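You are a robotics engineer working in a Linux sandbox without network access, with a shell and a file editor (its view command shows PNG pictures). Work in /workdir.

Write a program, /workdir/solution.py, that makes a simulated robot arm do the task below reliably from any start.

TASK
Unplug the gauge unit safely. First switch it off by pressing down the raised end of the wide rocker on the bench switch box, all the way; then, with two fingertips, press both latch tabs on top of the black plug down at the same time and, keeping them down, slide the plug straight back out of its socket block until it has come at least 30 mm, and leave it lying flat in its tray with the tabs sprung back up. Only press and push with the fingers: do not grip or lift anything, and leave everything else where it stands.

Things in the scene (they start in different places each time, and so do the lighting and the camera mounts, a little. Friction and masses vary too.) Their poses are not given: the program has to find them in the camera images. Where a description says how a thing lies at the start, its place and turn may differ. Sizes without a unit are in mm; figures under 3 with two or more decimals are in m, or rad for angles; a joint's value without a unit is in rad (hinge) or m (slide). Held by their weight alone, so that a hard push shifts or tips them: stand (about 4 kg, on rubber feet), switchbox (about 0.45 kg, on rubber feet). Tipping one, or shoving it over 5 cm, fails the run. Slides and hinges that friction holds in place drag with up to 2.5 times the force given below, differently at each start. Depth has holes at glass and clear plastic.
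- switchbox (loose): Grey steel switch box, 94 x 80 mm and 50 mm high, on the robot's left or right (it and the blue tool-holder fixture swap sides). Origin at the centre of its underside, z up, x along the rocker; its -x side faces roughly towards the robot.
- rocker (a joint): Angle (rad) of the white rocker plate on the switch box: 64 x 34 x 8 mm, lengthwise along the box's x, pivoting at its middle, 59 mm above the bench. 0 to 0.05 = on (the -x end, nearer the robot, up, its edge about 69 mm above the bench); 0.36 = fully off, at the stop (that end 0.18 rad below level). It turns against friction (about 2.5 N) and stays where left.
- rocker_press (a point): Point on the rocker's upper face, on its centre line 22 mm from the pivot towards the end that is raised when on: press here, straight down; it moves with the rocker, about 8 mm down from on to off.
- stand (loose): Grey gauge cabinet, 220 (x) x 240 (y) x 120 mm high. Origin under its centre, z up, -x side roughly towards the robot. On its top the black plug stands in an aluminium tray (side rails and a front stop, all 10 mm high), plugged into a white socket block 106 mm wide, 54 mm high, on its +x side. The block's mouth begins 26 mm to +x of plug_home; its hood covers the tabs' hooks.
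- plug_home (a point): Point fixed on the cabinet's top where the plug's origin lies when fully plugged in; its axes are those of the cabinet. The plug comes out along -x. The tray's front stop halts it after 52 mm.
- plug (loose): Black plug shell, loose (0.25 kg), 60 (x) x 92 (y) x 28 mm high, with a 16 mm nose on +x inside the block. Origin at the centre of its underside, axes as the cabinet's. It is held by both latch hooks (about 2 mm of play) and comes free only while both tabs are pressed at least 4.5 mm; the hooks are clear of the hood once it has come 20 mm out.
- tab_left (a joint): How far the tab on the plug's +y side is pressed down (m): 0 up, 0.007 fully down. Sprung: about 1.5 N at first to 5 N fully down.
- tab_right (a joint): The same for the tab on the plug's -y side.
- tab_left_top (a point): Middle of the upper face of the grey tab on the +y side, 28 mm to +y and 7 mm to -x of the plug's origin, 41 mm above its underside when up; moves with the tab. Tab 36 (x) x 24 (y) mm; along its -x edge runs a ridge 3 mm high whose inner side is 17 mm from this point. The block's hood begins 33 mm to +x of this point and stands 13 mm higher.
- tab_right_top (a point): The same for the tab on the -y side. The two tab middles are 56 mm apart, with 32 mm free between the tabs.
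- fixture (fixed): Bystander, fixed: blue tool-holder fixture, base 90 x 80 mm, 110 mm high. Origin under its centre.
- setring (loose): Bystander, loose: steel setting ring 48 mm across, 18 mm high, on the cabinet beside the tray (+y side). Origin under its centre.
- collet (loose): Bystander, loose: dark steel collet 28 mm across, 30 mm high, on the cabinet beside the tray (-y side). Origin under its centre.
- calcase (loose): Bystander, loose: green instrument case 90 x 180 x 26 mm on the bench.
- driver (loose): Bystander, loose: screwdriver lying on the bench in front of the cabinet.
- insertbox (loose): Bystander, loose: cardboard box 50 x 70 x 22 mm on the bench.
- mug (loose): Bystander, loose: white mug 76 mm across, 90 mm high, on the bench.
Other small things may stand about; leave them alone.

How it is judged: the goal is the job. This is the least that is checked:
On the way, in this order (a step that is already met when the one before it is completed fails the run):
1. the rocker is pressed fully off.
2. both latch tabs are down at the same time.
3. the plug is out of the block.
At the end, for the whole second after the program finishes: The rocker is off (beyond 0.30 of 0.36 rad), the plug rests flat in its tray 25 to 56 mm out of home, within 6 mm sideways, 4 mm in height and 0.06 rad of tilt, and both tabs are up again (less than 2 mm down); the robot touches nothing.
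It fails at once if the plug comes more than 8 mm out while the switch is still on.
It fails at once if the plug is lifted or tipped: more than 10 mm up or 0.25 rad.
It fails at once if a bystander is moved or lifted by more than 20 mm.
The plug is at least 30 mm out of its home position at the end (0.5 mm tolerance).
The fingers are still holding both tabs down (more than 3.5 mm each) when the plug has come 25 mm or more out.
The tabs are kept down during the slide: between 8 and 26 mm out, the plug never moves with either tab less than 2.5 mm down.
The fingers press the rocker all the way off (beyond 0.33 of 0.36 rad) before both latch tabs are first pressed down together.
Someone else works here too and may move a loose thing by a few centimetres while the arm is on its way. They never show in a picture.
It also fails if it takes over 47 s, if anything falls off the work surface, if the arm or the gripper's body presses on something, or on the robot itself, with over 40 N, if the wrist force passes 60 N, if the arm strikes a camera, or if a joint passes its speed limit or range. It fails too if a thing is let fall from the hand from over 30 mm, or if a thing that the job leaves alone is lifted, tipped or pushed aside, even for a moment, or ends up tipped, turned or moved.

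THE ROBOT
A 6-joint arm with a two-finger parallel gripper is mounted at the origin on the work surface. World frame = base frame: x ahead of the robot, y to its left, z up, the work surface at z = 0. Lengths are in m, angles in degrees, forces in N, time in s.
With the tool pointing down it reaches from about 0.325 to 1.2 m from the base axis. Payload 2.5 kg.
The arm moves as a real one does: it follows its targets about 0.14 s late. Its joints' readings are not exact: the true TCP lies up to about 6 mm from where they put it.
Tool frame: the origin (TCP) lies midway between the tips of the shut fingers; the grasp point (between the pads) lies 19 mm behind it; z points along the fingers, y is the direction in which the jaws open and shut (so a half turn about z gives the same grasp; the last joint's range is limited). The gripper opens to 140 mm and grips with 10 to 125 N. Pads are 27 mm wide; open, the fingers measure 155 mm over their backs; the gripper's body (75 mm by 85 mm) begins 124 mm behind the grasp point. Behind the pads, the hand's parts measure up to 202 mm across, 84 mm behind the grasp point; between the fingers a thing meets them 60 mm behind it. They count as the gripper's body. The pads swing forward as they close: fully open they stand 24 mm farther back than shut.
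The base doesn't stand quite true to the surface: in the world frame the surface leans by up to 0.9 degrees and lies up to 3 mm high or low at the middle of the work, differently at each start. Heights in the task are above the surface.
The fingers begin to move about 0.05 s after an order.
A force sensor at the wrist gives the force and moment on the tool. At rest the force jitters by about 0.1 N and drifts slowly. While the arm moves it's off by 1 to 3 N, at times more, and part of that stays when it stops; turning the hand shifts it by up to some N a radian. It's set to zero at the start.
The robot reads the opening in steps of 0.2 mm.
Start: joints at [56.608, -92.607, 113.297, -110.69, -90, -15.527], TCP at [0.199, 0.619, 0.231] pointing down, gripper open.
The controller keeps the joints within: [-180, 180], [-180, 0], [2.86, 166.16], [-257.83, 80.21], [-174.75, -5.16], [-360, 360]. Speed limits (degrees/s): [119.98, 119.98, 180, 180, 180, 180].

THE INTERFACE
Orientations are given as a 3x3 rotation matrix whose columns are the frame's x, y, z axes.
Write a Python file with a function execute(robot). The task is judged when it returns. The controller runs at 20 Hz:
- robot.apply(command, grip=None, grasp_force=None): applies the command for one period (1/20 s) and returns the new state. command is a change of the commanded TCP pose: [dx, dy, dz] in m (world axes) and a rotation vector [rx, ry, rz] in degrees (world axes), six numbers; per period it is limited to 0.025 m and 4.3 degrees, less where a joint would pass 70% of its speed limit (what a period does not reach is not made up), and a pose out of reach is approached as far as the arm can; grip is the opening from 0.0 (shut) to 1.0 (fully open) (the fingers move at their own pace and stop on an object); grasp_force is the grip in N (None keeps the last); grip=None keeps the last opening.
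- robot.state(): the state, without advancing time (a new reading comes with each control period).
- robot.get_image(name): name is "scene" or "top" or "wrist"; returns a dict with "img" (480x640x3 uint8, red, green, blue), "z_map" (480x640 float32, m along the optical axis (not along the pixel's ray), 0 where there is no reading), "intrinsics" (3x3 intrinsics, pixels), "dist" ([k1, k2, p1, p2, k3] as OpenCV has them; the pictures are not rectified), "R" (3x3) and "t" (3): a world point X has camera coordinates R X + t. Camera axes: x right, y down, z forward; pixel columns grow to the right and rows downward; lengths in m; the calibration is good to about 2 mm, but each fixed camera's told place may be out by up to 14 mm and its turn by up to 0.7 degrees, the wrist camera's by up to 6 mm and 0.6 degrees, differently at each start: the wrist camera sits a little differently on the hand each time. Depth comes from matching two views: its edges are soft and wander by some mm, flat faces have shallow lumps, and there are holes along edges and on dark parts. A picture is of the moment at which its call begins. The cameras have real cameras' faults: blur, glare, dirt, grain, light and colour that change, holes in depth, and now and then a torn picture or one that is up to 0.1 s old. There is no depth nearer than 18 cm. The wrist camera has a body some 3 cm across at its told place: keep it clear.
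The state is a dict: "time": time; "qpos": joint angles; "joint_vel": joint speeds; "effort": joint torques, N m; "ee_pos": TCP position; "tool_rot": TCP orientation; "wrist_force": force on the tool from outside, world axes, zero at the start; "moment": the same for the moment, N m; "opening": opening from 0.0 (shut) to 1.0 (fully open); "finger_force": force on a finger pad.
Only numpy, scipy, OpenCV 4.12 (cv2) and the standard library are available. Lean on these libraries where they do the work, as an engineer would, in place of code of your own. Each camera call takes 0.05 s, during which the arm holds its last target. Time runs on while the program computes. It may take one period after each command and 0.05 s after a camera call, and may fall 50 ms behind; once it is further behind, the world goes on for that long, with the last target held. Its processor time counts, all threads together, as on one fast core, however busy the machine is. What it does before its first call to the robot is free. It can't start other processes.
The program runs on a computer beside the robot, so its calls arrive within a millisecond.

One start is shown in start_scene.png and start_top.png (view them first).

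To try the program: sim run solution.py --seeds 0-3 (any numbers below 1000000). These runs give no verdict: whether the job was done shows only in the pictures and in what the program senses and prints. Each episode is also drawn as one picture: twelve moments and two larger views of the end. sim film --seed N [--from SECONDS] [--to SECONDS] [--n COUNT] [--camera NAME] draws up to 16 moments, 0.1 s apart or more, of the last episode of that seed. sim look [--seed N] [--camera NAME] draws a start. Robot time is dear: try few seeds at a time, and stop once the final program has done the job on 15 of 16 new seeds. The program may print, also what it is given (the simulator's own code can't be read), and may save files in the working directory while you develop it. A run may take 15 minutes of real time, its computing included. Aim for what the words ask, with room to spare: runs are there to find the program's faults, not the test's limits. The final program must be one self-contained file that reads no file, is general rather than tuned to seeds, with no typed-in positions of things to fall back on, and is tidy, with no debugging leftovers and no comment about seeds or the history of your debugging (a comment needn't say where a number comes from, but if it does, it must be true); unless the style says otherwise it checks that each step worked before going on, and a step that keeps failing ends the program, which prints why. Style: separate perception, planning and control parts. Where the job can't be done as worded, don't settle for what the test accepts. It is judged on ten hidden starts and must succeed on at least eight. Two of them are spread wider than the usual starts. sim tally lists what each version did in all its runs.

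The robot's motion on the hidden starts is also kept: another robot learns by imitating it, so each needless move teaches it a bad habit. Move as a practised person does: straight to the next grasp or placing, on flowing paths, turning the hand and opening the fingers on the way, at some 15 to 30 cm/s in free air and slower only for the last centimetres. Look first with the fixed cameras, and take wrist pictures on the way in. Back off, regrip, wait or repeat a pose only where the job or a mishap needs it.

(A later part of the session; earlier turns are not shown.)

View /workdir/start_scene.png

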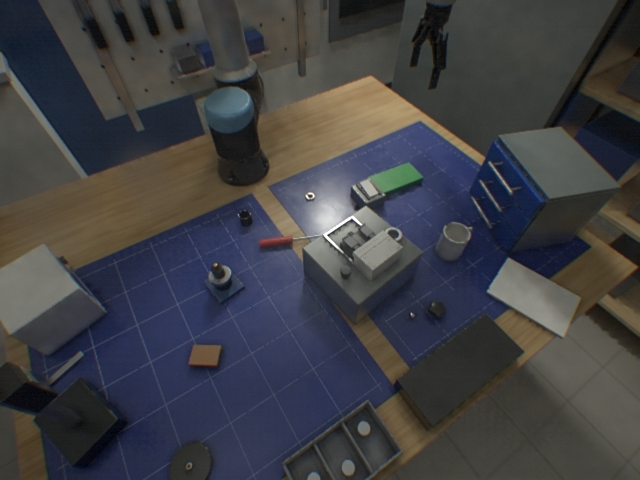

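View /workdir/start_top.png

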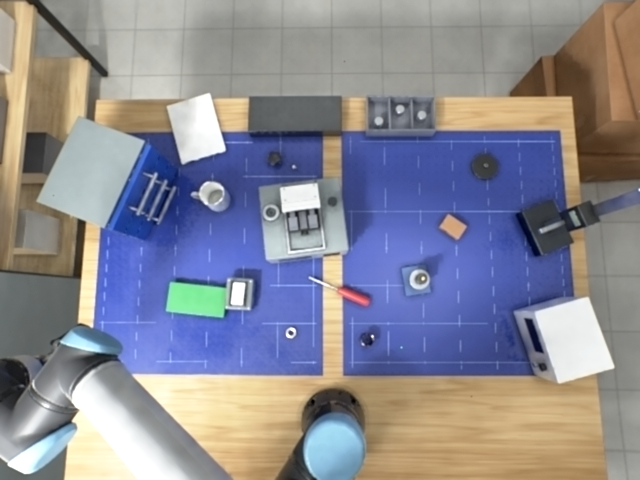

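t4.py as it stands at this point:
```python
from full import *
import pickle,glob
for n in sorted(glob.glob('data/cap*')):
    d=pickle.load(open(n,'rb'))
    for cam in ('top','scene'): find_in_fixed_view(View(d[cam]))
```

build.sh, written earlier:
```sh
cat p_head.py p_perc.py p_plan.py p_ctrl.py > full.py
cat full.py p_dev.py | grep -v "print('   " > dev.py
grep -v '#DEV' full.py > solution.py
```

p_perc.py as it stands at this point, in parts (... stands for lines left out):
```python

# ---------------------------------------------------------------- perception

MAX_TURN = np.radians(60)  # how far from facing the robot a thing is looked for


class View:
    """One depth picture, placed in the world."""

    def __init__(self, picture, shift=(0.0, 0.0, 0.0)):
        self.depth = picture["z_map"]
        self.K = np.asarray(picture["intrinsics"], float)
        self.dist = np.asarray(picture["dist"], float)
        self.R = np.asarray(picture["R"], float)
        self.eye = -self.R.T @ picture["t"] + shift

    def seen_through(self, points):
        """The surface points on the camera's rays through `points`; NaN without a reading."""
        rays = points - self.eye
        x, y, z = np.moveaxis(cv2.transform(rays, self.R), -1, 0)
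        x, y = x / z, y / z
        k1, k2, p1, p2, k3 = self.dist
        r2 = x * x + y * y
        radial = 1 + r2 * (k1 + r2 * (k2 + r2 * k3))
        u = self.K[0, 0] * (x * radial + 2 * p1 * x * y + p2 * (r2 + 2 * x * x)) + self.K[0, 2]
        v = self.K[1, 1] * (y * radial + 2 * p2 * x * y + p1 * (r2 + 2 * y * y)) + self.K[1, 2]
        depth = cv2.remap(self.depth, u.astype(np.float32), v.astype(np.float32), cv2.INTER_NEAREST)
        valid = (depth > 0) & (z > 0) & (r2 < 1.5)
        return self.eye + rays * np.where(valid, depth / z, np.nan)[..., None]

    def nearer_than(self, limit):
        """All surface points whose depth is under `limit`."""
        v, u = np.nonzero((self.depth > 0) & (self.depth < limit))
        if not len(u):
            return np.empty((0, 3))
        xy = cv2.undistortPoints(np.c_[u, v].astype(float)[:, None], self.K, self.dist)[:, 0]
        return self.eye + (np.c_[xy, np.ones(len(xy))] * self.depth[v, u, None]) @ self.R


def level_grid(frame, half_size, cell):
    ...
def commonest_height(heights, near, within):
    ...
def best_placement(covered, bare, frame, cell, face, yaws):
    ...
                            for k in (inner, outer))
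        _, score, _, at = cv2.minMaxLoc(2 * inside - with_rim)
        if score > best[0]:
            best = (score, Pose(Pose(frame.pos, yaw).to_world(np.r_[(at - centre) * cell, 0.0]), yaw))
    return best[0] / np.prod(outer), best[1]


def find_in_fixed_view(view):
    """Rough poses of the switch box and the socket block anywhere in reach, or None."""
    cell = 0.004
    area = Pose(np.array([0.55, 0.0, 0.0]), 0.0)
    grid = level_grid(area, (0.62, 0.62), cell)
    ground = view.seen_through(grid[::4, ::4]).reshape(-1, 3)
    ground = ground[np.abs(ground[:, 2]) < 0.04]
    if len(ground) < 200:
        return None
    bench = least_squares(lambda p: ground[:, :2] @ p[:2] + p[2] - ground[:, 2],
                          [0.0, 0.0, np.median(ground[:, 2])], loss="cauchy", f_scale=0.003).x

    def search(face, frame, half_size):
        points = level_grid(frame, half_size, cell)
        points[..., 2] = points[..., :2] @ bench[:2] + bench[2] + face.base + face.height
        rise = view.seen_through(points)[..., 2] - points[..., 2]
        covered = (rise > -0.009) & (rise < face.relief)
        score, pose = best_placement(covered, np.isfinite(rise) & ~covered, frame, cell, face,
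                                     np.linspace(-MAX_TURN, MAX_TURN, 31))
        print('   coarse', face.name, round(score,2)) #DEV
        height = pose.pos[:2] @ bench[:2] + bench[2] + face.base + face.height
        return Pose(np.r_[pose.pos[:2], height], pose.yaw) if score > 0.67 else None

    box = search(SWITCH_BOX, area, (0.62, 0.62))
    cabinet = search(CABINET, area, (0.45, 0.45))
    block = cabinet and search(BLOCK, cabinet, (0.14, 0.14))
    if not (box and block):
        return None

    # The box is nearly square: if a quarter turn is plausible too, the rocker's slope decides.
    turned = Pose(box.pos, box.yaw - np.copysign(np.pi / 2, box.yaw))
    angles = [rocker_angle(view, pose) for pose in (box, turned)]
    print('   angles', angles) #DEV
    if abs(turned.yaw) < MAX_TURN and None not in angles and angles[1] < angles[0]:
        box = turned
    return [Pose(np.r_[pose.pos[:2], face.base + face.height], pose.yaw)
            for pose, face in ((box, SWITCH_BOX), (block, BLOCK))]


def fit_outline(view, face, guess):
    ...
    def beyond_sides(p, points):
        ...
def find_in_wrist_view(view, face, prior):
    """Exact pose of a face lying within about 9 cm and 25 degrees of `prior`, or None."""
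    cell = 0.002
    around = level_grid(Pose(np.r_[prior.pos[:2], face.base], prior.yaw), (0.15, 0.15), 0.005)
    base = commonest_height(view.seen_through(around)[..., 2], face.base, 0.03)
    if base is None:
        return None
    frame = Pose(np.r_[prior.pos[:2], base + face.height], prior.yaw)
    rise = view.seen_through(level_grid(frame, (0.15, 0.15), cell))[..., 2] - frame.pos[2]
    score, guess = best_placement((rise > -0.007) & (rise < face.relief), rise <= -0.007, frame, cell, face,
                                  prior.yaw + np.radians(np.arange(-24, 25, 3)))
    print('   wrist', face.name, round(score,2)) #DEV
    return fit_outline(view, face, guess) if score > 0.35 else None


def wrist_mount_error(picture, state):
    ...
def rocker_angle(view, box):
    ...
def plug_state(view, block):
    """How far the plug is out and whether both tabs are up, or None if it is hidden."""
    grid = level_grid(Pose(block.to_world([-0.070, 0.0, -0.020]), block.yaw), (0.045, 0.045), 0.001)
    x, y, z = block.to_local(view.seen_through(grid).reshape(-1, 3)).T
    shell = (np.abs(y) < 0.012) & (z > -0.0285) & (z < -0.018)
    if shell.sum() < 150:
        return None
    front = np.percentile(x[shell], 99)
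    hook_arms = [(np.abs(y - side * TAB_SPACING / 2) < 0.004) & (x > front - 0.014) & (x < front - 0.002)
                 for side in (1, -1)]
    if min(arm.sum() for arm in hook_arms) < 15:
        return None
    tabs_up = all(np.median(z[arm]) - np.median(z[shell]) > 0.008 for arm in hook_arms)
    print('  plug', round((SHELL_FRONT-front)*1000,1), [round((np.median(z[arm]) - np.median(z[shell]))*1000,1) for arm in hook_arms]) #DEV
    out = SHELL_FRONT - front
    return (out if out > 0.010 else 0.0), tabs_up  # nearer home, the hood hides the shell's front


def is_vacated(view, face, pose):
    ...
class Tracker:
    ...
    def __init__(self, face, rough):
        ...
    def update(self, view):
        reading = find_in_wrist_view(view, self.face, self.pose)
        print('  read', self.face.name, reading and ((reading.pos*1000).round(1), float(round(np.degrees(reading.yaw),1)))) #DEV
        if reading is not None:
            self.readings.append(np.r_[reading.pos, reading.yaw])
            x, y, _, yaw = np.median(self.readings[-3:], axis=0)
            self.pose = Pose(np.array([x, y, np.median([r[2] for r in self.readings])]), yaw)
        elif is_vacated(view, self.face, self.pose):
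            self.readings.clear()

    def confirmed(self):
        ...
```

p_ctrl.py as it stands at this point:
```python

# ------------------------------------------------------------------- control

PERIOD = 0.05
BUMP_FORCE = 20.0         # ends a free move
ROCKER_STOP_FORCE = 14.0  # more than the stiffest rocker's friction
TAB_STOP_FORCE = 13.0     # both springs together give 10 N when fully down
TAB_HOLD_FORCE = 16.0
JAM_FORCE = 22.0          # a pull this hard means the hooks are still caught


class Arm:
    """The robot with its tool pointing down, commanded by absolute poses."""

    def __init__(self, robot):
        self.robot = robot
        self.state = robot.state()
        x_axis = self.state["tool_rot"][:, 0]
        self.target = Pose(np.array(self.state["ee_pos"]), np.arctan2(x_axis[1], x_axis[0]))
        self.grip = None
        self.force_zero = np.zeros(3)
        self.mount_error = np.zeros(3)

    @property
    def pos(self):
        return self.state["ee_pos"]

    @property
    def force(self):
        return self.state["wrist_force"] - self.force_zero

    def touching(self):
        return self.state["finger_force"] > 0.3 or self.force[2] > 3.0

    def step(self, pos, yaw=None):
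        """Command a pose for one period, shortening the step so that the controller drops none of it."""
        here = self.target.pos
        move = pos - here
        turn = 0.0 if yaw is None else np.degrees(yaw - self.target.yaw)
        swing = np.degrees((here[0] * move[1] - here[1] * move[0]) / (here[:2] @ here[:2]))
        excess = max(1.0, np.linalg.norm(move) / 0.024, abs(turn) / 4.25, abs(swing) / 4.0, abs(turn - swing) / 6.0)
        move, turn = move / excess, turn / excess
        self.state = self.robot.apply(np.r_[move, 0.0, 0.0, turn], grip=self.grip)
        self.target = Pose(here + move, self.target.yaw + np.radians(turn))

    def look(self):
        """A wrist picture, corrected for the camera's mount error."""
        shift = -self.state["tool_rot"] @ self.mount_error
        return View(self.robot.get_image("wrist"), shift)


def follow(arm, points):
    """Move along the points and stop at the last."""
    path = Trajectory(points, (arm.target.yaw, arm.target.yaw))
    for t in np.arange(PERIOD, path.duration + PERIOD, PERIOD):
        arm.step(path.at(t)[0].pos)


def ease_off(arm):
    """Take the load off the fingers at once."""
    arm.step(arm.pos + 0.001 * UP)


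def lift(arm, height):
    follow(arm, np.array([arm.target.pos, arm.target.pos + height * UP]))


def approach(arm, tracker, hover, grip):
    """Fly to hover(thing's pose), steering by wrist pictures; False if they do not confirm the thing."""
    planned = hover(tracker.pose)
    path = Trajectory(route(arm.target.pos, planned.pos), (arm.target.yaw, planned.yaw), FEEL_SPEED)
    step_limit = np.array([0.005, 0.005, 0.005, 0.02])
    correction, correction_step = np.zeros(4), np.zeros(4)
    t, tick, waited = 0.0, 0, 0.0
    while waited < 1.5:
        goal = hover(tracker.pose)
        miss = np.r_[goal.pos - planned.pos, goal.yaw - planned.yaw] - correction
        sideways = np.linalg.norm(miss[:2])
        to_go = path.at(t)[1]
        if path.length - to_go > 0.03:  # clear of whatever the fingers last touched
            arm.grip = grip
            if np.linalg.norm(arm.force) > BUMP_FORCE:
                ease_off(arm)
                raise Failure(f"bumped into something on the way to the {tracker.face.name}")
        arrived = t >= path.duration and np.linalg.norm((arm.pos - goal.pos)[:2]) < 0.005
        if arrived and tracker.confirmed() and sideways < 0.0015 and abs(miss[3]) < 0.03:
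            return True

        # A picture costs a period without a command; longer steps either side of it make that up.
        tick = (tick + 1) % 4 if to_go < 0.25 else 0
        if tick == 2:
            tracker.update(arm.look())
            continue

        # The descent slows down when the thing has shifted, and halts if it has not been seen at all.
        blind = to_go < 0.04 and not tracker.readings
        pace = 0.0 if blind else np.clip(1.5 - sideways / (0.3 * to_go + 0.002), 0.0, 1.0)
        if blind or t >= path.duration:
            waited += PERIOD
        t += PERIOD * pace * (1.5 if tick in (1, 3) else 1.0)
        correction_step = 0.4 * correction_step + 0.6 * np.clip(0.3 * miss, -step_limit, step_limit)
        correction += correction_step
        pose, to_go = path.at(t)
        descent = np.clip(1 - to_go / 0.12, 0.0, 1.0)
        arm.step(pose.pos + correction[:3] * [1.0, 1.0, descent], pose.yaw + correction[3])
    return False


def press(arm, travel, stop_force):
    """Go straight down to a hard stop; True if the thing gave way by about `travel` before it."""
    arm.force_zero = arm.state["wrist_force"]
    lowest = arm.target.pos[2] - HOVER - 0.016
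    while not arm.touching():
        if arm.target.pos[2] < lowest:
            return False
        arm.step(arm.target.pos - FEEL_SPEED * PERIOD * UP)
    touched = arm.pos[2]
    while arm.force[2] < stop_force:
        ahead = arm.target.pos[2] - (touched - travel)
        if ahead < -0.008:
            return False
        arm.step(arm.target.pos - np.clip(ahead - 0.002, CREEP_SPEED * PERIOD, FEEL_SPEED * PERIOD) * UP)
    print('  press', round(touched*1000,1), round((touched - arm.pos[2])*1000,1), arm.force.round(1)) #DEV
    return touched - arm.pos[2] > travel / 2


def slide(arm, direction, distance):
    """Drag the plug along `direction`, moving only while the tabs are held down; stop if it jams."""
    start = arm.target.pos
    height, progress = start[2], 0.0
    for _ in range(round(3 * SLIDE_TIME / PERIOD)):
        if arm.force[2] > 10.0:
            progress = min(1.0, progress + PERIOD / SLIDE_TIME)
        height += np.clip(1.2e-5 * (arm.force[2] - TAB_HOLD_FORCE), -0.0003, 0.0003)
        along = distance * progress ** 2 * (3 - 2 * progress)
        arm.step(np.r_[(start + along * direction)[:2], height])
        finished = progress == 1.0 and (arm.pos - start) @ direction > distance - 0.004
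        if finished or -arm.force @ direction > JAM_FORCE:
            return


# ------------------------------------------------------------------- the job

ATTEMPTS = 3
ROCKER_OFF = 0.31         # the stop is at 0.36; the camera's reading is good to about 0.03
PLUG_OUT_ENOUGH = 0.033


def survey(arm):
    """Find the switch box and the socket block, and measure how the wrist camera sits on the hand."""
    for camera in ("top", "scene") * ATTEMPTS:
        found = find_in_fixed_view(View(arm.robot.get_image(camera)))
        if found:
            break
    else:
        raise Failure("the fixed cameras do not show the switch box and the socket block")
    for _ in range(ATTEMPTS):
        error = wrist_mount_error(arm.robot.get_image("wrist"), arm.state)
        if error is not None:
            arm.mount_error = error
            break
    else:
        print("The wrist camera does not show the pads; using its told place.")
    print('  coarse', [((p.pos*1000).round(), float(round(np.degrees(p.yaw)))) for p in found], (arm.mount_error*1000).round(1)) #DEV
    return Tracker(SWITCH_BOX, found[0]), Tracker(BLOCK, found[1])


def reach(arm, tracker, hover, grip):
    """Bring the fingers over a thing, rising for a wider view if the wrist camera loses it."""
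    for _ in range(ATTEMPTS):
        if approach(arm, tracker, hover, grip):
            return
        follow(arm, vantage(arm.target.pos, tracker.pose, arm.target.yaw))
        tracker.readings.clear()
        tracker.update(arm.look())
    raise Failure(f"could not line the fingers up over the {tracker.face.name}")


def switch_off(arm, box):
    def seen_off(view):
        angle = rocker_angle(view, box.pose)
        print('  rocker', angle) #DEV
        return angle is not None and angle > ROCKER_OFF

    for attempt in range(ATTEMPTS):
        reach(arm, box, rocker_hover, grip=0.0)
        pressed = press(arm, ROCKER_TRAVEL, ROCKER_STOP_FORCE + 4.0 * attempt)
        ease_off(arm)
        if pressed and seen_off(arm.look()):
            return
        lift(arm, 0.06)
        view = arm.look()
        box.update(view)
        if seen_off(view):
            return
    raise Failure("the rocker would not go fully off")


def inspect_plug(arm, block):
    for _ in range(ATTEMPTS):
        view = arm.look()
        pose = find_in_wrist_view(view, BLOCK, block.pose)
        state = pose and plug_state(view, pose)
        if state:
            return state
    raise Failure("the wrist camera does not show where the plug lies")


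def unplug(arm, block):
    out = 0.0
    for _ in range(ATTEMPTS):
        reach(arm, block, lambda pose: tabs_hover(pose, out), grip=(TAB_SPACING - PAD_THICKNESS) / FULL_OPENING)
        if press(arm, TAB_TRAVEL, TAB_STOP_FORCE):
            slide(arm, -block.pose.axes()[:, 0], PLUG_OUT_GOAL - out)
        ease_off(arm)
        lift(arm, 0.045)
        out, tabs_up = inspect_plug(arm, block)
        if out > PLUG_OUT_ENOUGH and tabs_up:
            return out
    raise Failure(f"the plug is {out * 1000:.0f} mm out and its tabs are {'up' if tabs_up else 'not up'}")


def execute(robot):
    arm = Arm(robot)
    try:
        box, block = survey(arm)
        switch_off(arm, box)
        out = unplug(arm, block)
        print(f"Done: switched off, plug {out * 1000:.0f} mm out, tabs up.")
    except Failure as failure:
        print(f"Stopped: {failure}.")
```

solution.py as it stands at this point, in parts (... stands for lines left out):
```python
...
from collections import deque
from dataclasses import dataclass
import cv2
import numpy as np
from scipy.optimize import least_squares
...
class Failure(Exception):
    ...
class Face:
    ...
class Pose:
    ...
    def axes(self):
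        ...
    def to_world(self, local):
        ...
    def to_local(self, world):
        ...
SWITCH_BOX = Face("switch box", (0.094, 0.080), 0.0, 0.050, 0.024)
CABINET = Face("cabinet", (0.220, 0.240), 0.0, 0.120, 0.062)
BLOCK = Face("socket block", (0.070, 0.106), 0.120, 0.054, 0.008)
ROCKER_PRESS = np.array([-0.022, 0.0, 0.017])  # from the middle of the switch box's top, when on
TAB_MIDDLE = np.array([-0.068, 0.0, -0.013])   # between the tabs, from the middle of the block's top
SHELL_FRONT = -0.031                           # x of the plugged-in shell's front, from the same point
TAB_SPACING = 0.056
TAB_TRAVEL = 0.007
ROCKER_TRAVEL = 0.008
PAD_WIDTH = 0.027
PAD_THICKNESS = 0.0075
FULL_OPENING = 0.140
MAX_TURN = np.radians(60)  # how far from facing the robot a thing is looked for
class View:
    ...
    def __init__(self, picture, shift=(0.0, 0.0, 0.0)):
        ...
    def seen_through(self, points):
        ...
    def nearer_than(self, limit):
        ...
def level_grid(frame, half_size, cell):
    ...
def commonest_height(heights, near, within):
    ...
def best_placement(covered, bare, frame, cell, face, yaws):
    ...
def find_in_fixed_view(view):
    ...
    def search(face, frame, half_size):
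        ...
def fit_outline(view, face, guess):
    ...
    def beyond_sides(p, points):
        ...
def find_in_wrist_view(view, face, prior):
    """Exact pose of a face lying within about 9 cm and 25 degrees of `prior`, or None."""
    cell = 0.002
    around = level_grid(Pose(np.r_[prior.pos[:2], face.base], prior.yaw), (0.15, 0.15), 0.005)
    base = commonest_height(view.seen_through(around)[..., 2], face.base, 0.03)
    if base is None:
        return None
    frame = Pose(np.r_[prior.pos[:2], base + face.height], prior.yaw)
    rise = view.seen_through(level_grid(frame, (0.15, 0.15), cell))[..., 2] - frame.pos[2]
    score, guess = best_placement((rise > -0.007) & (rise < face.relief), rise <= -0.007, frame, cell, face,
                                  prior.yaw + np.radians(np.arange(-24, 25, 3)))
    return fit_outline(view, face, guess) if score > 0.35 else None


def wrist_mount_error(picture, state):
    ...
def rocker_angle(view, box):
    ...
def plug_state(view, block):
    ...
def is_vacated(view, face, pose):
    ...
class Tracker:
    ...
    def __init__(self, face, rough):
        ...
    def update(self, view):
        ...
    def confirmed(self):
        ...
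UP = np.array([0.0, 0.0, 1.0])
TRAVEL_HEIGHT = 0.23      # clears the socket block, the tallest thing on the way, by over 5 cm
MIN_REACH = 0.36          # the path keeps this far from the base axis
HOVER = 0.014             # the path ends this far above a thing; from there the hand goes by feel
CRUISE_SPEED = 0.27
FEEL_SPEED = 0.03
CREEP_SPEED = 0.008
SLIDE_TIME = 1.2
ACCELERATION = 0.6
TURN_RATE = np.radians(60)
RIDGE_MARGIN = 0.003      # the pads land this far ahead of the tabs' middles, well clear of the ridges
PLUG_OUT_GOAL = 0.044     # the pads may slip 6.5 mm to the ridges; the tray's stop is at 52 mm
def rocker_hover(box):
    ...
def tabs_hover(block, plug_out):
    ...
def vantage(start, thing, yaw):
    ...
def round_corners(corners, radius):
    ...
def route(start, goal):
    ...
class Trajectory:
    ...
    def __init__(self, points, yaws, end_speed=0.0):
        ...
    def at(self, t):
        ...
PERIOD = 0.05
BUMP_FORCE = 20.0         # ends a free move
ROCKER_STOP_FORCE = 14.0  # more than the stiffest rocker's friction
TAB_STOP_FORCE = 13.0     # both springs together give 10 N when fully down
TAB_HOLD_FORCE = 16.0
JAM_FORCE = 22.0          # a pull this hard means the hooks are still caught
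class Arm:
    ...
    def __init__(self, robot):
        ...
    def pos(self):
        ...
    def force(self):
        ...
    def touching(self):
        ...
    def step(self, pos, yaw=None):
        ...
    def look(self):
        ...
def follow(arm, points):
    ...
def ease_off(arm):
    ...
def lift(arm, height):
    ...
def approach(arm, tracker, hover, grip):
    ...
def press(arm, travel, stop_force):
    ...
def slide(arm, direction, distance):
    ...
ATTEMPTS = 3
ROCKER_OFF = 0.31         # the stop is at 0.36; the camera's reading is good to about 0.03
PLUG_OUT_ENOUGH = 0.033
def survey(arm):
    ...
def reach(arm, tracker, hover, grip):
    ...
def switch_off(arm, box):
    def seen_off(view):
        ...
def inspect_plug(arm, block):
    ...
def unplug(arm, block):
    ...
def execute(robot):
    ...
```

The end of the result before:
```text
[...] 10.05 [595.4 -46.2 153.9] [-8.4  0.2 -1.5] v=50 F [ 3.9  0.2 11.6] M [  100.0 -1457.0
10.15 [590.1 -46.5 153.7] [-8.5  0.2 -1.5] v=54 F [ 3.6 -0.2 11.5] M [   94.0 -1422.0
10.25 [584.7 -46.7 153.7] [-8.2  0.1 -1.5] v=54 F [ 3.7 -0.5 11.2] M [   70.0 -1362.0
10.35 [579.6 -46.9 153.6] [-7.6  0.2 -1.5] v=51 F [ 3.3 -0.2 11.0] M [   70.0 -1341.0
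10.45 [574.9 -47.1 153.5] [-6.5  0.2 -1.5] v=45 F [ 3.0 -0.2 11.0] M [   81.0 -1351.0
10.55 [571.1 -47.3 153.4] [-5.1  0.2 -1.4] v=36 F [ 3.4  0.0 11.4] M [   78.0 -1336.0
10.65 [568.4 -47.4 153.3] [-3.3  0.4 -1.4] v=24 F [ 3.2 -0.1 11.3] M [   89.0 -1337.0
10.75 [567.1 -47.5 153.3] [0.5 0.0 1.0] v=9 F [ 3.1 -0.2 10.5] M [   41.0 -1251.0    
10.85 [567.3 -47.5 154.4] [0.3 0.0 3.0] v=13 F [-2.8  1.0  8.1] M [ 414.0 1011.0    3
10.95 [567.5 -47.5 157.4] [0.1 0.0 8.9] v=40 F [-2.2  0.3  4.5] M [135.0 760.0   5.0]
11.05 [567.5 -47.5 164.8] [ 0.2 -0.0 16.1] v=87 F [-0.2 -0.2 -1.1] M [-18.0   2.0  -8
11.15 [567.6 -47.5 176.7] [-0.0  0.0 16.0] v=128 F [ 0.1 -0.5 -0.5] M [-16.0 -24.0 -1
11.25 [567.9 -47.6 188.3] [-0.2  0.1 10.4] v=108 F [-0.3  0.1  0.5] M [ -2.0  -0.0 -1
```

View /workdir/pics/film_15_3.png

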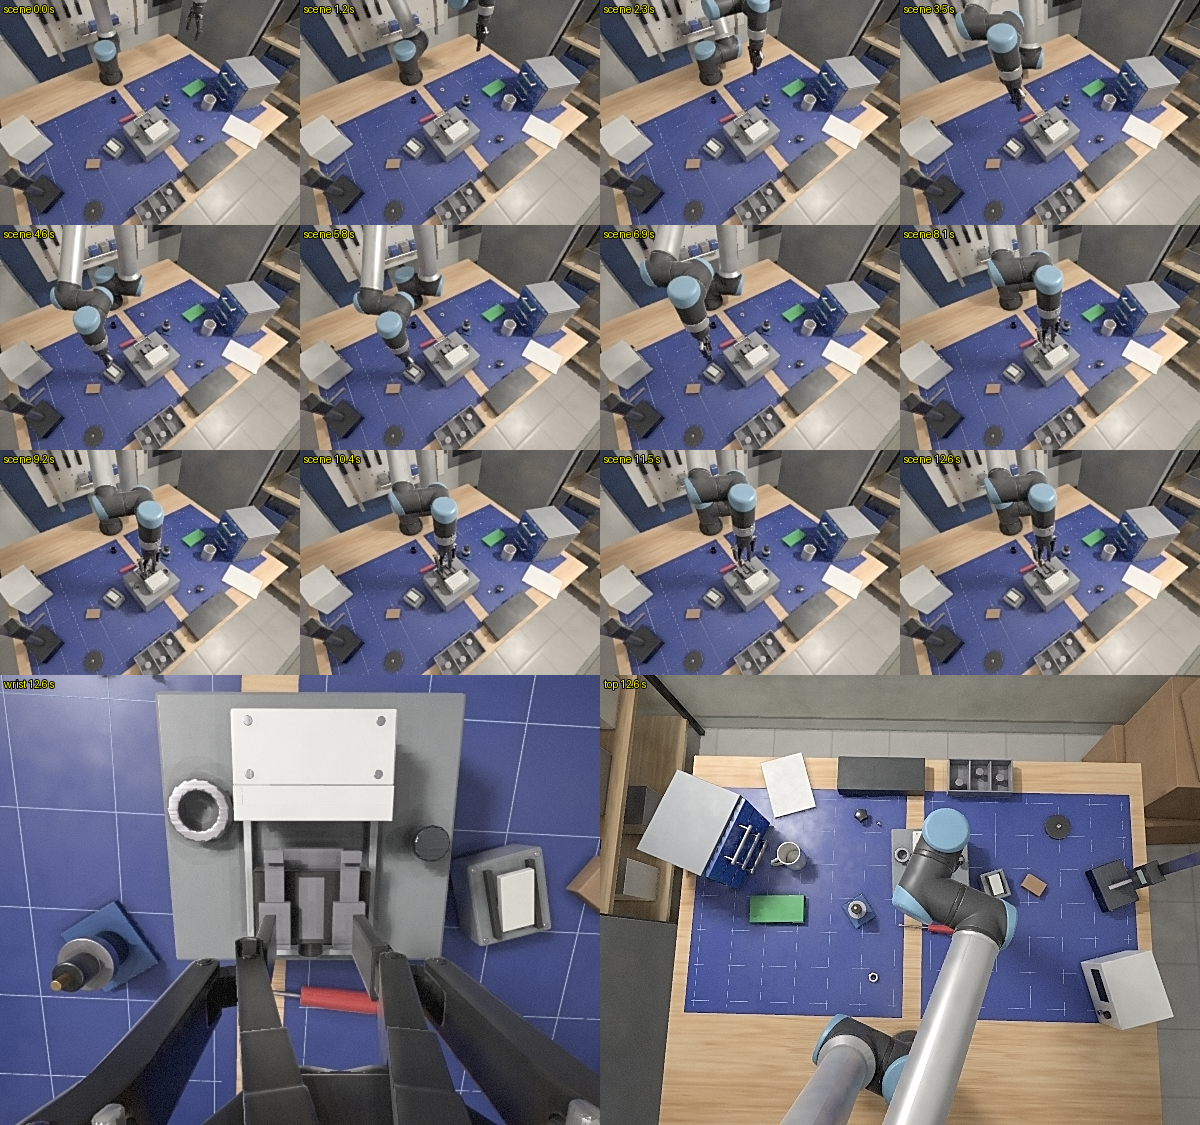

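```bash
cd /workdir; python3 - <<'E'
s=open('p_perc.py').read()
a=s.index("    def seen_through");b=s.index("    def nearer_than")
s=s[:a]+'''    def sample(self, image, points):
        """The image's values where a grid of points appears in it (0 outside), and the points' depths."""
        x, y, z = np.moveaxis(cv2.transform(points - self.eye, self.R), -1, 0)
        x, y = x / z, y / z
        k1, k2, p1, p2, k3 = self.dist
        r2 = x * x + y * y
        radial = 1 + r2 * (k1 + r2 * (k2 + r2 * k3))
        u = self.K[0, 0] * (x * radial + 2 * p1 * x * y + p2 * (r2 + 2 * x * x)) + self.K[0, 2]
        v = self.K[1, 1] * (y * radial + 2 * p2 * x * y + p1 * (r2 + 2 * y * y)) + self.K[1, 2]
        u[(z <= 0) | (r2 > 1.5)] = -10
        return cv2.remap(image, u.astype(np.float32), v.astype(np.float32), cv2.INTER_NEAREST), z

    def seen_through(self, points):
        """The surface points on the camera's rays through a grid of points; NaN without a reading."""
        depth, z = self.sample(self.depth, points)
        return self.eye + (points - self.eye) * np.where(depth > 0, depth / z, np.nan)[..., None]

'''+s[b:]
s=s.replace('''        self.depth = picture["z_map"]''','''        self.colour = picture["img"]
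        self.depth = picture["z_map"]''').replace('"""One depth picture, placed','"""One picture with depth, placed')
a=s.index("    # The box is nearly square");b=s.index("    return [Pose(np.r_[pose.pos[:2], face.base")
s=s[:a]+'''    # The box is nearly square, so its outline may fit a quarter turn wrong.
    turned = Pose(box.pos, box.yaw - np.copysign(np.pi / 2, box.yaw))
    print('   bright', rocker_brightness(view, box), rocker_brightness(view, turned)) #DEV
    if abs(turned.yaw) < MAX_TURN and rocker_brightness(view, turned) > rocker_brightness(view, box):
        box = turned
'''+s[b:]
s=s.replace('''def find_in_fixed_view''','''def rocker_brightness(view, box):
    """Brightness where the white rocker's ends should be; a quarter turn off, its dark rails are there."""
    ends = [level_grid(Pose(box.to_world([x, 0.0, 0.012]), box.yaw), (0.005, 0.010), 0.001) for x in (-0.023, 0.023)]
    return view.sample(view.colour, np.vstack(ends))[0].mean()


def find_in_fixed_view''')
open('p_perc.py','w').write(s)
s=open('p_ctrl.py').read()
s=s.replace("TAB_HOLD_FORCE = 16.0","TAB_HOLD_FORCE = 18.0\nTAB_DOWN_FORCE = 9.0      # with less, the tabs are coming up").replace("arm.force[2] > 10.0","arm.force[2] > TAB_DOWN_FORCE").replace("1.2e-5 *","HOLD_GAIN *")
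s=s.replace("JAM_FORCE = 22.0 ","HOLD_GAIN = 1.6e-5        # m per period for each N of error\nJAM_FORCE = 22.0 ")
open('p_ctrl.py','w').write(s)
E
sh build.sh; python3 t4.py | paste - - - -
# stress test: pretend the things were moved ~5 cm / 15 deg after the first look, in the directions the fingers hide
cat dev.py - > stress.py <<'E'
_f=find_in_fixed_view
def find_in_fixed_view(v):
    r=_f(v)
    return r and [Pose(r[0].pos+[.02,.045,0],r[0].yaw+.25),Pose(r[1].pos+[.04,-.025,0],r[1].yaw-.2)]
E
sim run stress.py --seeds 6-8
```

```text
   coarse switch box 0.81	   coarse cabinet 0.85	   coarse socket block 0.79	   bright 240.66089466089466 104.28715728715729
   coarse switch box 0.83	   coarse cabinet 0.9	   coarse socket block 0.9	   bright 240.54473304473305 101.32683982683983
   coarse switch box 0.82	   coarse cabinet 0.85	   coarse socket block 0.81	   bright 225.53102453102454 99.13347763347764
   coarse switch box 0.79	   coarse cabinet 0.87	   coarse socket block 0.92	   bright 231.8037518037518 101.29509379509379
   coarse switch box 0.78	   coarse cabinet 0.86	   coarse socket block 0.83	   bright 218.98556998556998 131.02308802308804
   coarse switch box 0.86	   coarse cabinet 0.9	   coarse socket block 0.86	   bright 246.95526695526695 186.08080808080808
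   coarse switch box 0.79	   coarse cabinet 0.84	   coarse socket block 0.77	   bright 252.44011544011545 136.80735930735932
   coarse switch box 0.84	   coarse cabinet 0.87	   coarse socket block 0.9	   bright 191.83694083694084 127.70490620490621
   coarse switch box 0.77	   coarse cabinet 0.86	   coarse socket block 0.83	   bright 200.021645021645 84.07215007215007
   coarse switch box 0.83	   coarse cabinet 0.88	   coarse socket block 0.88	   bright 145.94660894660893 83.33982683982684
   coarse switch box 0.74	   coarse cabinet 0.83	   coarse socket block 0.75	   bright 251.23520923520923 122.07359307359307
   coarse switch box 0.86	   coarse cabinet 0.89	   coarse socket block 0.89	   bright 220.55916305916307 87.16594516594516
seed 6: stopped at 15.40 s: the program stopped with an error, or used up its computing time (15.4 s)
  peaks (forces smoothed over 0.04 s; joint_speed as a share of its limit): {'wrist_N': 20.51, 'joint_speed': 0.47}
  printed:
    Traceback (most recent call last):
      File "/workdir/stress.py", line 641, in execute
        finally: pickle.dump(dict(log=r.log,ims=r.ims),open(name,'wb'))
                 ~~~~~~~~~~~^^^^^^^^^^^^^^^^^^^^^^^^^^^^^^^^^^^^^^^^^^^
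    OSError: [Errno 27] File too large
    data/run_1799214214.173.pkl
      coarse [(array([ 628., -156.,   50.]), 10.0), (array([689.,   8., 174.]), -15.0)] [-0.6  2.5  0. ]
      read switch box None
      read switch box None
      read switch box None
      read switch box None
      read switch box None
      read switch box None
      read switch box None
      read switch box None
      read switch box None
      read switch box None
      read switch box None
      read switch box None
      read switch box None
      read switch box None
      read switch box (array([ 611.4, -195. ,   58.7]), -3.5)
      read switch box (array([ 611.5, -194.9,   58.8]), -3.2)
      read switch box (array([ 611.3, -195.1,   58.7]), -3.7)
      read switch box (array([ 610.9, -195. ,   58.6]), -3.4)
      read switch box (array([ 610.6, -194.9,   58.6]), -3.4)
      read switch box (array([ 610.8, -194.2,   58.3]), -3.1)
      read switch box (array([ 610.7, -193.8,   58.4]), -3.8)
      press 71.2 7.5 [-8.5  2.7 16.4]
      rocker 0.344543479681015
      read socket block None
      read socket block None
      read socket block (array([654.4,  37.7, 182.9]), -4.5)
      read socket block (array([654. ,  39.4, 183. ]), -4.5)
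      read socket block (array([653.8,  39.7, 182.9]), -4.5)
      read socket block (array([653.8,  40.4, 182.9]), -4.2)
      read socket block (array([653.6,  40.4, 182.7]), -4.6)
      read socket block (array([653.8,  40.6, 182.5]), -3.9)
      press 163.9 6.9 [-4.7  0.4 16. ]
      plug 40.8 [np.float64(10.5), np.float64(9.9)]
    Done: switched off, plug 41 mm out, tabs up.
seed 7: ran (17.35 s)
  peaks (forces smoothed over 0.04 s; joint_speed as a share of its limit): {'wrist_N': 23.63, 'joint_speed': 0.52}
  printed:
    data/run_1799214214.129.pkl
      coarse [(array([ 448., -324.,   50.]), 22.0), (array([768.,   4., 174.]), -3.0)] [-0.4 -0.7  0. ]
      read switch box None
      read switch box None
      read switch box None
      read switch box None
      read switch box None
      read switch box None
      read switch box None
      read switch box None
      read switch box None
      read switch box None
      read switch box None
      read switch box None
      read switch box None
      read switch box None
      read switch box (array([ 429.8, -367.3,   49.6]), 6.2)
      read switch box (array([ 429.7, -367.5,   49.6]), 6.1)
      read switch box (array([ 429.5, -367.2,   49.7]), 6.6)
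      read switch box (array([ 429.7, -367.2,   49.6]), 6.0)
      read switch box (array([ 429. , -366.9,   49.8]), 6.0)
      read switch box (array([ 428.3, -366.5,   49.9]), 6.6)
      read switch box (array([ 428.1, -366.4,   50.1]), 6.4)
      press 65.2 6.9 [-7.4  5.7 20.3]
      rocker 0.37400933384895324
      read socket block None
      read socket block (array([728.1,  31.4, 180.2]), 9.0)
      read socket block (array([728.7,  33.5, 180.9]), 8.3)
      read socket block (array([728.9,  34.2, 181.2]), 8.2)
      read socket block (array([728.6,  34.4, 181.2]), 8.3)
      read socket block (array([728.5,  34.6, 181.4]), 8.5)
      press 165.1 6.8 [-4.3  0.4 16.1]
      plug 41.1 [np.float64(10.9), np.float64(10.2)]
    Done: switched off, plug 41 mm out, tabs up.
seed 8: ran (10.75 s)
  peaks (forces smoothed over 0.04 s; joint_speed as a share of its limit): {'wrist_N': 23.42, 'joint_speed': 0.34}
  printed:
    data/run_1799214214.168.pkl
      coarse [(array([464., 294.,  50.]), 18.0), (array([717.,  49., 174.]), -3.0)] [-1.5 -1.   0. ]
      read switch box None
      read switch box None
      read switch box None
      read switch box (array([443. , 265.2,  52.7]), 7.1)
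      read switch box (array([443.3, 264.9,  52.9]), 6.9)
      read switch box (array([443.5, 264.4,  53. ]), 7.0)
      read switch box (array([443.7, 264.3,  53.1]), 6.6)
      press 69.9 7.9 [-9.8 -1.7 19.5]
      rocker 0.35950162291526794
      read socket block (array([674.5,  90.9, 177.2]), 9.6)
      read socket block (array([675.5,  90.4, 177.2]), 9.4)
      read socket block (array([676. ,  89.3, 177.1]), 9.5)
      read socket block (array([676.7,  89. , 176.9]), 9.4)
      read socket block (array([677.6,  89.4, 176.8]), 9.5)
      read socket block (array([677.7,  89.5, 176.7]), 9.7)
      press 161.0 6.5 [-6.   1.  17.3]
      plug 41.8 [np.float64(10.6), np.float64(10.5)]
    Done: switched off, plug 42 mm out, tabs up.
seed 6 drawn, picture: /workdir/pics/film_18_6.png
seed 7 drawn, picture: /workdir/pics/film_18_7.png
seed 8 drawn, picture: /workdir/pics/film_18_8.png
3 run
```

```bash
cd /workdir; cat > t5.py <<'E'
import pickle,glob,numpy as np
src=open('solution.py').read().replace("    return fit_outline(view, face, guess) if","    print(round(score,2),(guess.pos*1000).round(),round(np.degrees(guess.yaw)),'vac',is_vacated(view,face,prior),end=' | ')\n    return fit_outline(view, face, guess) if")
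exec(src)
for n in sorted(glob.glob('data/run*')):
    try: d=pickle.load(open(n,'rb'))
    except Exception: continue
    box,blk=find_in_fixed_view(View(d['ims'][0][2])); e=wrist_mount_error(d['ims'][1][2],d['ims'][1][1])
    if '42141' not in n or True:
      if '4214214' in n.replace('179921','1') or '214214' in n: box=Pose(box.pos+[.02,.045,0],box.yaw+.25);blk=Pose(blk.pos+[.04,-.025,0],blk.yaw-.2)
    print(n,box.pos.round(3),blk.pos.round(3))
    for fa,pr,sel in ((SWITCH_BOX,box,lambda s:s['opening']<.1),(BLOCK,blk,lambda s:s['opening']>.1)):
      for _,s,c in [i for i in d['ims'][2:] if sel(i[1])][:6 if fa is SWITCH_BOX else 4]:
        print('   ',fa.name[:6],(s['ee_pos']*1000).round(),end=' ');r=find_in_wrist_view(View(c,-s['tool_rot']@e),fa,pr);print(r is not None)
E
python3 t5.py
```

```text
data/run_1799214146.129.pkl [0.538 0.356 0.05 ] [0.654 0.103 0.174]
    switch [403. 444. 230.] 0.35 [541. 357.  50.] 22 vac False | True
    switch [444. 410. 229.] 0.44 [542. 356.  50.] 28 vac False | True
    switch [484. 378. 215.] 0.57 [542. 356.  50.] 28 vac False | True
    switch [511. 356. 178.] 0.65 [542. 356.  50.] 25 vac False | True
    switch [521. 348. 130.] 0.63 [542. 356.  51.] 28 vac False | True
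    switch [522. 346.  65.] 0.51 [542. 356.  51.] 25 vac False | True
    socket [528. 328. 191.] 0.08 [739. 210. 173.] -16 vac False | False
    socket [533. 311. 210.] 0.29 [657. 111. 173.] -16 vac False | False
    socket [540. 289. 222.] 0.63 [658. 109. 173.] -13 vac False | True
    socket [548. 265. 228.] 0.78 [658. 106. 173.] -16 vac False | True
data/run_1799214146.139.pkl [ 0.474 -0.252  0.05 ] [ 0.672 -0.039  0.174]
    switch [407. -92. 230.] 0.13 [ 387. -165.   49.] -8 vac False | False
    switch [ 422. -143.  230.] 0.25 [ 464. -252.   49.] -8 vac False | False
    switch [ 437. -194.  219.] 0.51 [ 466. -253.   49.] -8 vac False | True
    switch [ 446. -232.  186.] 0.67 [ 464. -252.   48.] -8 vac False | True
    switch [ 446. -247.  136.] 0.67 [ 464. -252.   48.] -8 vac False | True
    switch [ 444. -248.   97.] 0.62 [ 464. -252.   49.] -8 vac False | True
    socket [ 473. -209.  216.] 0.08 [621. -44. 173.] -40 vac False | False
    socket [ 495. -179.  227.] 0.11 [649. -32. 173.] 8 vac False | False
    socket [ 518. -147.  230.] 0.49 [668. -40. 174.] -16 vac False | True
    socket [ 541. -114.  230.] 0.83 [668. -38. 174.] -16 vac False | True
data/run_1799214146.150.pkl [ 0.624 -0.245  0.05 ] [0.717 0.041 0.174]
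    switch [ 535. -102.  230.] 0.14 [ 535. -171.   49.] 16 vac False | False
    switch [ 557. -150.  230.] 0.15 [ 557. -221.   49.] 16 vac False | False
    switch [ 579. -198.  220.] 0.36 [ 631. -247.   49.] 16 vac False | True
    switch [ 597. -234.  187.] 0.63 [ 633. -247.   48.] 16 vac False | True
    switch [ 608. -250.  138.] 0.63 [ 633. -247.   48.] 16 vac False | True
    switch [ 612. -252.   97.] 0.58 [ 633. -247.   48.] 16 vac False | True
    socket [ 622. -182.  225.] 0.08 [685.  42. 174.] -32 vac False | False
    socket [ 627. -147.  229.] 0.18 [724.  42. 174.] -8 vac False | False
    socket [ 632. -111.  230.] 0.57 [726.  42. 174.] -8 vac False | True
    socket [638. -75. 230.] 0.87 [726.  44. 175.] -8 vac False | True
data/run_1799214146.162.pkl [ 0.567 -0.278  0.05 ] [ 0.67  -0.056  0.174]
    switch [ 490. -136.  230.] 0.11 [ 480. -214.   52.] 16 vac False | False
    switch [ 509. -185.  230.] 0.21 [ 561. -256.   53.] 1 vac False | False
    switch [ 528. -234.  218.] 0.56 [ 570. -267.   53.] 19 vac False | True
    switch [ 541. -267.  183.] 0.74 [ 569. -265.   53.] 19 vac False | True
    switch [ 547. -274.  135.] 0.69 [ 569. -265.   52.] 19 vac False | True
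    switch [ 548. -273.   99.] 0.62 [ 569. -265.   53.] 19 vac False | True
    socket [ 552. -262.  175.] 0.09 [704. -93. 177.] -14 vac False | False
    socket [ 556. -246.  201.] 0.08 [674. -70. 177.] -20 vac False | False
    socket [ 563. -220.  219.] 0.12 [683. -55. 178.] -14 vac False | False
    socket [ 571. -191.  228.] 0.41 [673. -44. 178.] 4 vac False | True
data/run_1799214214.129.pkl [ 0.448 -0.324  0.05 ] [0.768 0.004 0.174]
    switch [ 403. -176.  230.] 0.14 [ 408. -251.   52.] 22 vac False | False
    switch [ 412. -229.  229.] 0.15 [ 419. -305.   52.] 22 vac False | False
    switch [ 420. -280.  217.] 0.15 [ 429. -353.   51.] 25 vac True | False
    switch [ 426. -317.  181.] 0.32 [ 427. -367.   51.] 7 vac True | False
    switch [ 428. -330.  133.] 0.35 [ 427. -367.   51.] 7 vac True | False
    switch [ 428. -332.  114.] 0.32 [ 425. -365.   52.] 4 vac True | False
    socket [ 559. -176.  230.] 0.1 [730. -66. 179.] 21 vac False | False
    socket [ 592. -134.  230.] 0.37 [727.  32. 180.] 9 vac False | True
    socket [620. -93. 230.] 0.87 [729.  35. 180.] 9 vac True | True
    socket [634. -52. 229.] 0.88 [729.  35. 181.] 9 vac True | True
data/run_1799214214.168.pkl [0.464 0.294 0.05 ] [0.717 0.049 0.174]
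    switch [351. 414. 231.] 0.12 [337. 341.  54.] 18 vac True | False
    switch [383. 371. 229.] 0.15 [371. 295.  54.] 9 vac True | False
    switch [413. 330. 217.] 0.26 [444. 264.  54.] 6 vac True | False
    switch [435. 301. 182.] 0.41 [442. 264.  54.] 6 vac True | True
    switch [439. 286. 147.] 0.48 [442. 264.  54.] 6 vac True | True
    switch [430. 273. 129.] 0.54 [442. 264.  54.] 6 vac True | True
    socket [484. 206. 227.] 0.46 [674.  92. 177.] 9 vac False | True
    socket [508. 184. 230.] 0.78 [676.  90. 177.] 12 vac False | True
    socket [523. 171. 230.] 0.9 [676.  90. 177.] 9 vac True | True
    socket [539. 152. 230.] 0.92 [676.  90. 177.] 9 vac True | True
```

```bash
cd /workdir; python3 - <<'E'
s=open('p_perc.py').read()
s=s.replace('''    """Exact pose of a face lying within about 9 cm and 25 degrees of `prior`, or None."""''','''    """Rough and exact pose of a face within about 9 cm and 25 degrees of `prior`.

    The exact pose is None if too little of the face shows; the rough one too if next to none does.
    """''')
s=s.replace('''    if base is None:
        return None
''','''    if base is None:
        return None, None
''')
s=s.replace("    return fit_outline(view, face, guess) if score > 0.35 else None","    return (guess if score > 0.24 else None), (fit_outline(view, face, guess) if score > 0.35 else None)")
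s=s.replace("        reading = find_in_wrist_view","        rough, reading = find_in_wrist_view")
s=s.replace('''            self.readings.clear()
''','''            self.readings.clear()
            self.pose = rough or self.pose
''')
open('p_perc.py','w').write(s)
s=open('p_ctrl.py').read()
s=s.replace("        pose = find_in_wrist_view","        _, pose = find_in_wrist_view")
open('p_ctrl.py','w').write(s)
s=open('p_dev.py').read()
s=s.replace("ims=r.ims)","ims=r.ims[:1]+r.ims[1:][-20:])")
open('p_dev.py','w').write(s)
E
sh build.sh; rm data/run*
cat dev.py - > stress.py <<'E'
_f=find_in_fixed_view
def find_in_fixed_view(v):
    r=_f(v)
    return r and [Pose(r[0].pos+[.02,.045,0],r[0].yaw+.25),Pose(r[1].pos+[.04,-.025,0],r[1].yaw-.2)]
E
cat dev.py - > stress2.py <<'E'
_p,_s=press,slide
n=[0,0]
def press(arm,travel,f):
    n[0]+=1
    return _p(arm,travel,1.5 if n[0]==1 else f)
def slide(arm,d,dist):
    n[1]+=1
    if n[1]==1: dist=0.022
    return _s(arm,d,dist)
E
sim run stress.py --seeds 7; sim run stress2.py --seeds 9
```

```text
seed 7: ran (13.55 s)
  peaks (forces smoothed over 0.04 s; joint_speed as a share of its limit): {'wrist_N': 22.29, 'joint_speed': 0.52}
  printed:
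    data/run_1799214274.064.pkl
      coarse [(array([ 448., -324.,   50.]), 22.0), (array([768.,   4., 174.]), -3.0)] [-0.4 -0.7  0. ]
      read switch box None
      read switch box None
      read switch box None
      read switch box None
      read switch box (array([ 428.2, -365.7,   50.1]), 5.5)
      read switch box (array([ 428.3, -365.9,   50.2]), 6.8)
      read switch box (array([ 427.9, -366.1,   50.1]), 6.0)
      read switch box (array([ 427.8, -365.9,   50.3]), 6.0)
      press 65.6 7.4 [-7.   5.3 18.3]
      rocker 0.3700531053543091
      read socket block None
      read socket block (array([728.2,  31.5, 180.2]), 9.0)
      read socket block (array([728.6,  33.7, 180.9]), 8.2)
      read socket block (array([728.9,  34.3, 181.2]), 8.4)
      read socket block (array([728.6,  34.5, 181.2]), 8.2)
      read socket block (array([728.6,  34.5, 181.4]), 8.5)
      press 165.1 6.7 [-5.2  0.8 16.3]
      plug 40.9 [np.float64(10.8), np.float64(10.1)]
    Done: switched off, plug 41 mm out, tabs up.
seed 7 drawn, picture: /workdir/pics/film_19_7.png
1 run
seed 9: ran (16.85 s)
  peaks (forces smoothed over 0.04 s; joint_speed as a share of its limit): {'wrist_N': 24.82, 'joint_speed': 0.31}
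  printed:
    data/run_1799214292.122.pkl
      coarse [(array([536., 201.,  50.]), 12.0), (array([760.,   1., 174.]), 8.0)] [0.6 3.5 0. ]
      read switch box None
      read switch box None
      read switch box (array([517.7, 202.3,  52.7]), 12.5)
      read switch box (array([518.2, 201.7,  53. ]), 11.8)
      read switch box (array([519.1, 201.4,  53.2]), 12.6)
      read switch box (array([518.8, 200.7,  53.1]), 11.2)
      press 68.4 0.0 [-2.3 -1.3  3.4]
      read switch box (array([518.9, 201.1,  53.2]), 12.0)
      rocker 0.08984245389699935
      read switch box (array([519.1, 201.2,  53.2]), 12.0)
      read switch box (array([518.9, 201.3,  53.1]), 12.3)
      read switch box (array([519. , 200.5,  53. ]), 11.4)
      press 65.6 5.0 [-8.1 -1.3 19.7]
      rocker 0.35867492139339446
      read socket block None
      read socket block (array([745.3,   4.3, 176.9]), 9.0)
      read socket block (array([746.5,   3. , 177.2]), 9.2)
      read socket block (array([747.6,   1.9, 177.4]), 9.2)
      read socket block (array([748.5,   1.4, 177.3]), 9.5)
      read socket block (array([749.1,   1.3, 177.2]), 9.2)
      press 159.8 6.3 [-5.3  1.6 16.2]
      plug 6.5 [np.float64(6.4), np.float64(6.6)]
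      read socket block (array([749.1,   0.9, 177.4]), 9.4)
      read socket block (array([749.3,   1.2, 177.3]), 9.2)
      press 156.8 3.3 [-5.3  0.2 16.2]
      plug 18.6 [np.float64(7.5), np.float64(6.2)]
      read socket block (array([749. ,   1.1, 177.2]), 9.3)
      read socket block (array([748.9,   1.1, 177.2]), 9.4)
      press 156.7 3.3 [-6.6  1.8 23.3]
      plug 17.0 [np.float64(6.1), np.float64(6.1)]
    Stopped: the plug is 17 mm out and its tabs are not up.
seed 9 drawn, picture: /workdir/pics/film_20_9.png
1 run
```

```bash
cd /workdir; python3 - <<'E'
s=open('p_perc.py').read()
s=s.replace('''    x, y, z = block.to_local(view.seen_through(grid).reshape(-1, 3)).T
    shell = (np.abs(y) < 0.012) & (z > -0.0285) & (z < -0.018)
''','''    x, y, z = np.moveaxis(block.to_local(view.seen_through(grid)), -1, 0)
    shell = (x < -0.038) & (np.abs(y) < 0.012) & (z > -0.0285) & (z < -0.018)
    shell = cv2.morphologyEx(shell.astype(np.uint8), cv2.MORPH_OPEN, np.ones((3, 5))) > 0  # drops edge blur
''')
open('p_perc.py','w').write(s)
s=open('p_ctrl.py').read()
s=s.replace("    out = 0.0\n    for _","    out, tabs_up = 0.0, True\n    for _")
s=s.replace('''        if press(arm, TAB_TRAVEL, TAB_STOP_FORCE):''','''        travel = TAB_TRAVEL if tabs_up else 0.003  # part way out, the hood holds the tabs half down
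        if press(arm, travel, TAB_STOP_FORCE):''')
open('p_ctrl.py','w').write(s)
E
sh build.sh; cat > t6.py <<'E'
import pickle,glob,numpy as np
exec(''.join(l for l in open('full.py') if "print('   " not in l))
for n in sorted(glob.glob('data/run*')):
    d=pickle.load(open(n,'rb'));_,blk=find_in_fixed_view(View(d['ims'][0][2]))
    for _,s,c in d['ims'][-10:]:
        v=View(c);_,p=find_in_wrist_view(v,BLOCK,blk)
        print(round(s['time'],2),p and plug_state(v,p))
E
python3 t6.py | paste - -
cat dev.py - > stress2.py <<'E'
_s=slide
n=[0]
def slide(arm,d,dist):
    n[0]+=1
    return _s(arm,d,0.022 if n[0]==1 else dist)
E
sim run stress2.py --seeds 9
```

```text
4.7 None	4.9 None
6.2 None	8.0 None
  plug 7.9 [np.float64(10.7), np.float64(10.1)]	8.2 (0.0, True)
  plug 7.7 [np.float64(10.8), np.float64(10.2)]	8.4 (0.0, True)
  plug 7.0 [np.float64(10.9), np.float64(10.1)]	8.6 (0.0, True)
  plug 7.4 [np.float64(11.0), np.float64(10.2)]	8.8 (0.0, True)
  plug 8.7 [np.float64(10.8), np.float64(10.2)]	9.0 (0.0, True)
  plug 42.0 [np.float64(10.9), np.float64(10.0)]	12.2 (np.float64(0.04196168447984189), True)
  plug 7.7 [np.float64(10.4), np.float64(9.9)]	7.65 (0.0, True)
  plug 7.1 [np.float64(10.3), np.float64(10.5)]	7.85 (0.0, True)
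  plug 7.5 [np.float64(10.2), np.float64(10.4)]	8.05 (0.0, True)
  plug 18.9 [np.float64(6.2), np.float64(6.4)]	11.3 (np.float64(0.018864328764911953), False)
  plug 19.0 [np.float64(6.3), np.float64(6.5)]	11.4 (np.float64(0.01895234610954643), False)
  plug 19.1 [np.float64(6.4), np.float64(6.4)]	11.6 (np.float64(0.01910798796032523), False)
  plug 19.3 [np.float64(7.0), np.float64(6.0)]	13.4 (np.float64(0.019278044308202007), False)
  plug 18.5 [np.float64(9.9), np.float64(6.5)]	13.5 (np.float64(0.01851557559983958), False)
  plug 18.3 [np.float64(63.5), np.float64(57.7)]	13.7 (np.float64(0.018294058508926063), True)
  plug 17.4 [np.float64(6.1), np.float64(6.1)]	15.5 (np.float64(0.01740870524768482), False)
seed 9: ran (14.2 s)
  peaks (forces smoothed over 0.04 s; joint_speed as a share of its limit): {'wrist_N': 26.48, 'joint_speed': 0.31}
  printed:
    data/run_1799214335.598.pkl
      coarse [(array([536., 201.,  50.]), 12.0), (array([760.,   1., 174.]), 8.0)] [0.6 3.5 0. ]
      read switch box None
      read switch box None
      read switch box (array([517.7, 202.3,  52.7]), 12.5)
      read switch box (array([518.2, 201.7,  53. ]), 11.8)
      read switch box (array([519.1, 201.4,  53.2]), 12.6)
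      read switch box (array([518.8, 200.7,  53.1]), 11.2)
      press 68.4 7.9 [-9.1 -1.7 17.6]
      rocker 0.3566681671142578
      read socket block None
      read socket block (array([745.3,   4.1, 176.9]), 9.3)
      read socket block (array([746.6,   3.4, 177.2]), 9.3)
      read socket block (array([747.6,   2.1, 177.4]), 9.1)
      read socket block (array([748.5,   1.6, 177.3]), 9.4)
      read socket block (array([748.9,   1.3, 177.2]), 9.5)
      press 159.8 6.2 [-5.3  0.7 16.6]
      plug 19.7 [np.float64(6.2), np.float64(6.3)]
      read socket block (array([749. ,   1.1, 177.4]), 9.6)
      read socket block (array([748.8,   0.9, 177.4]), 9.4)
      press 156.8 3.3 [-5.2  1.5 20.9]
      plug 40.9 [np.float64(10.4), np.float64(10.5)]
    Done: switched off, plug 41 mm out, tabs up.
seed 9 drawn, picture: /workdir/pics/film_21_9.png
1 run
```

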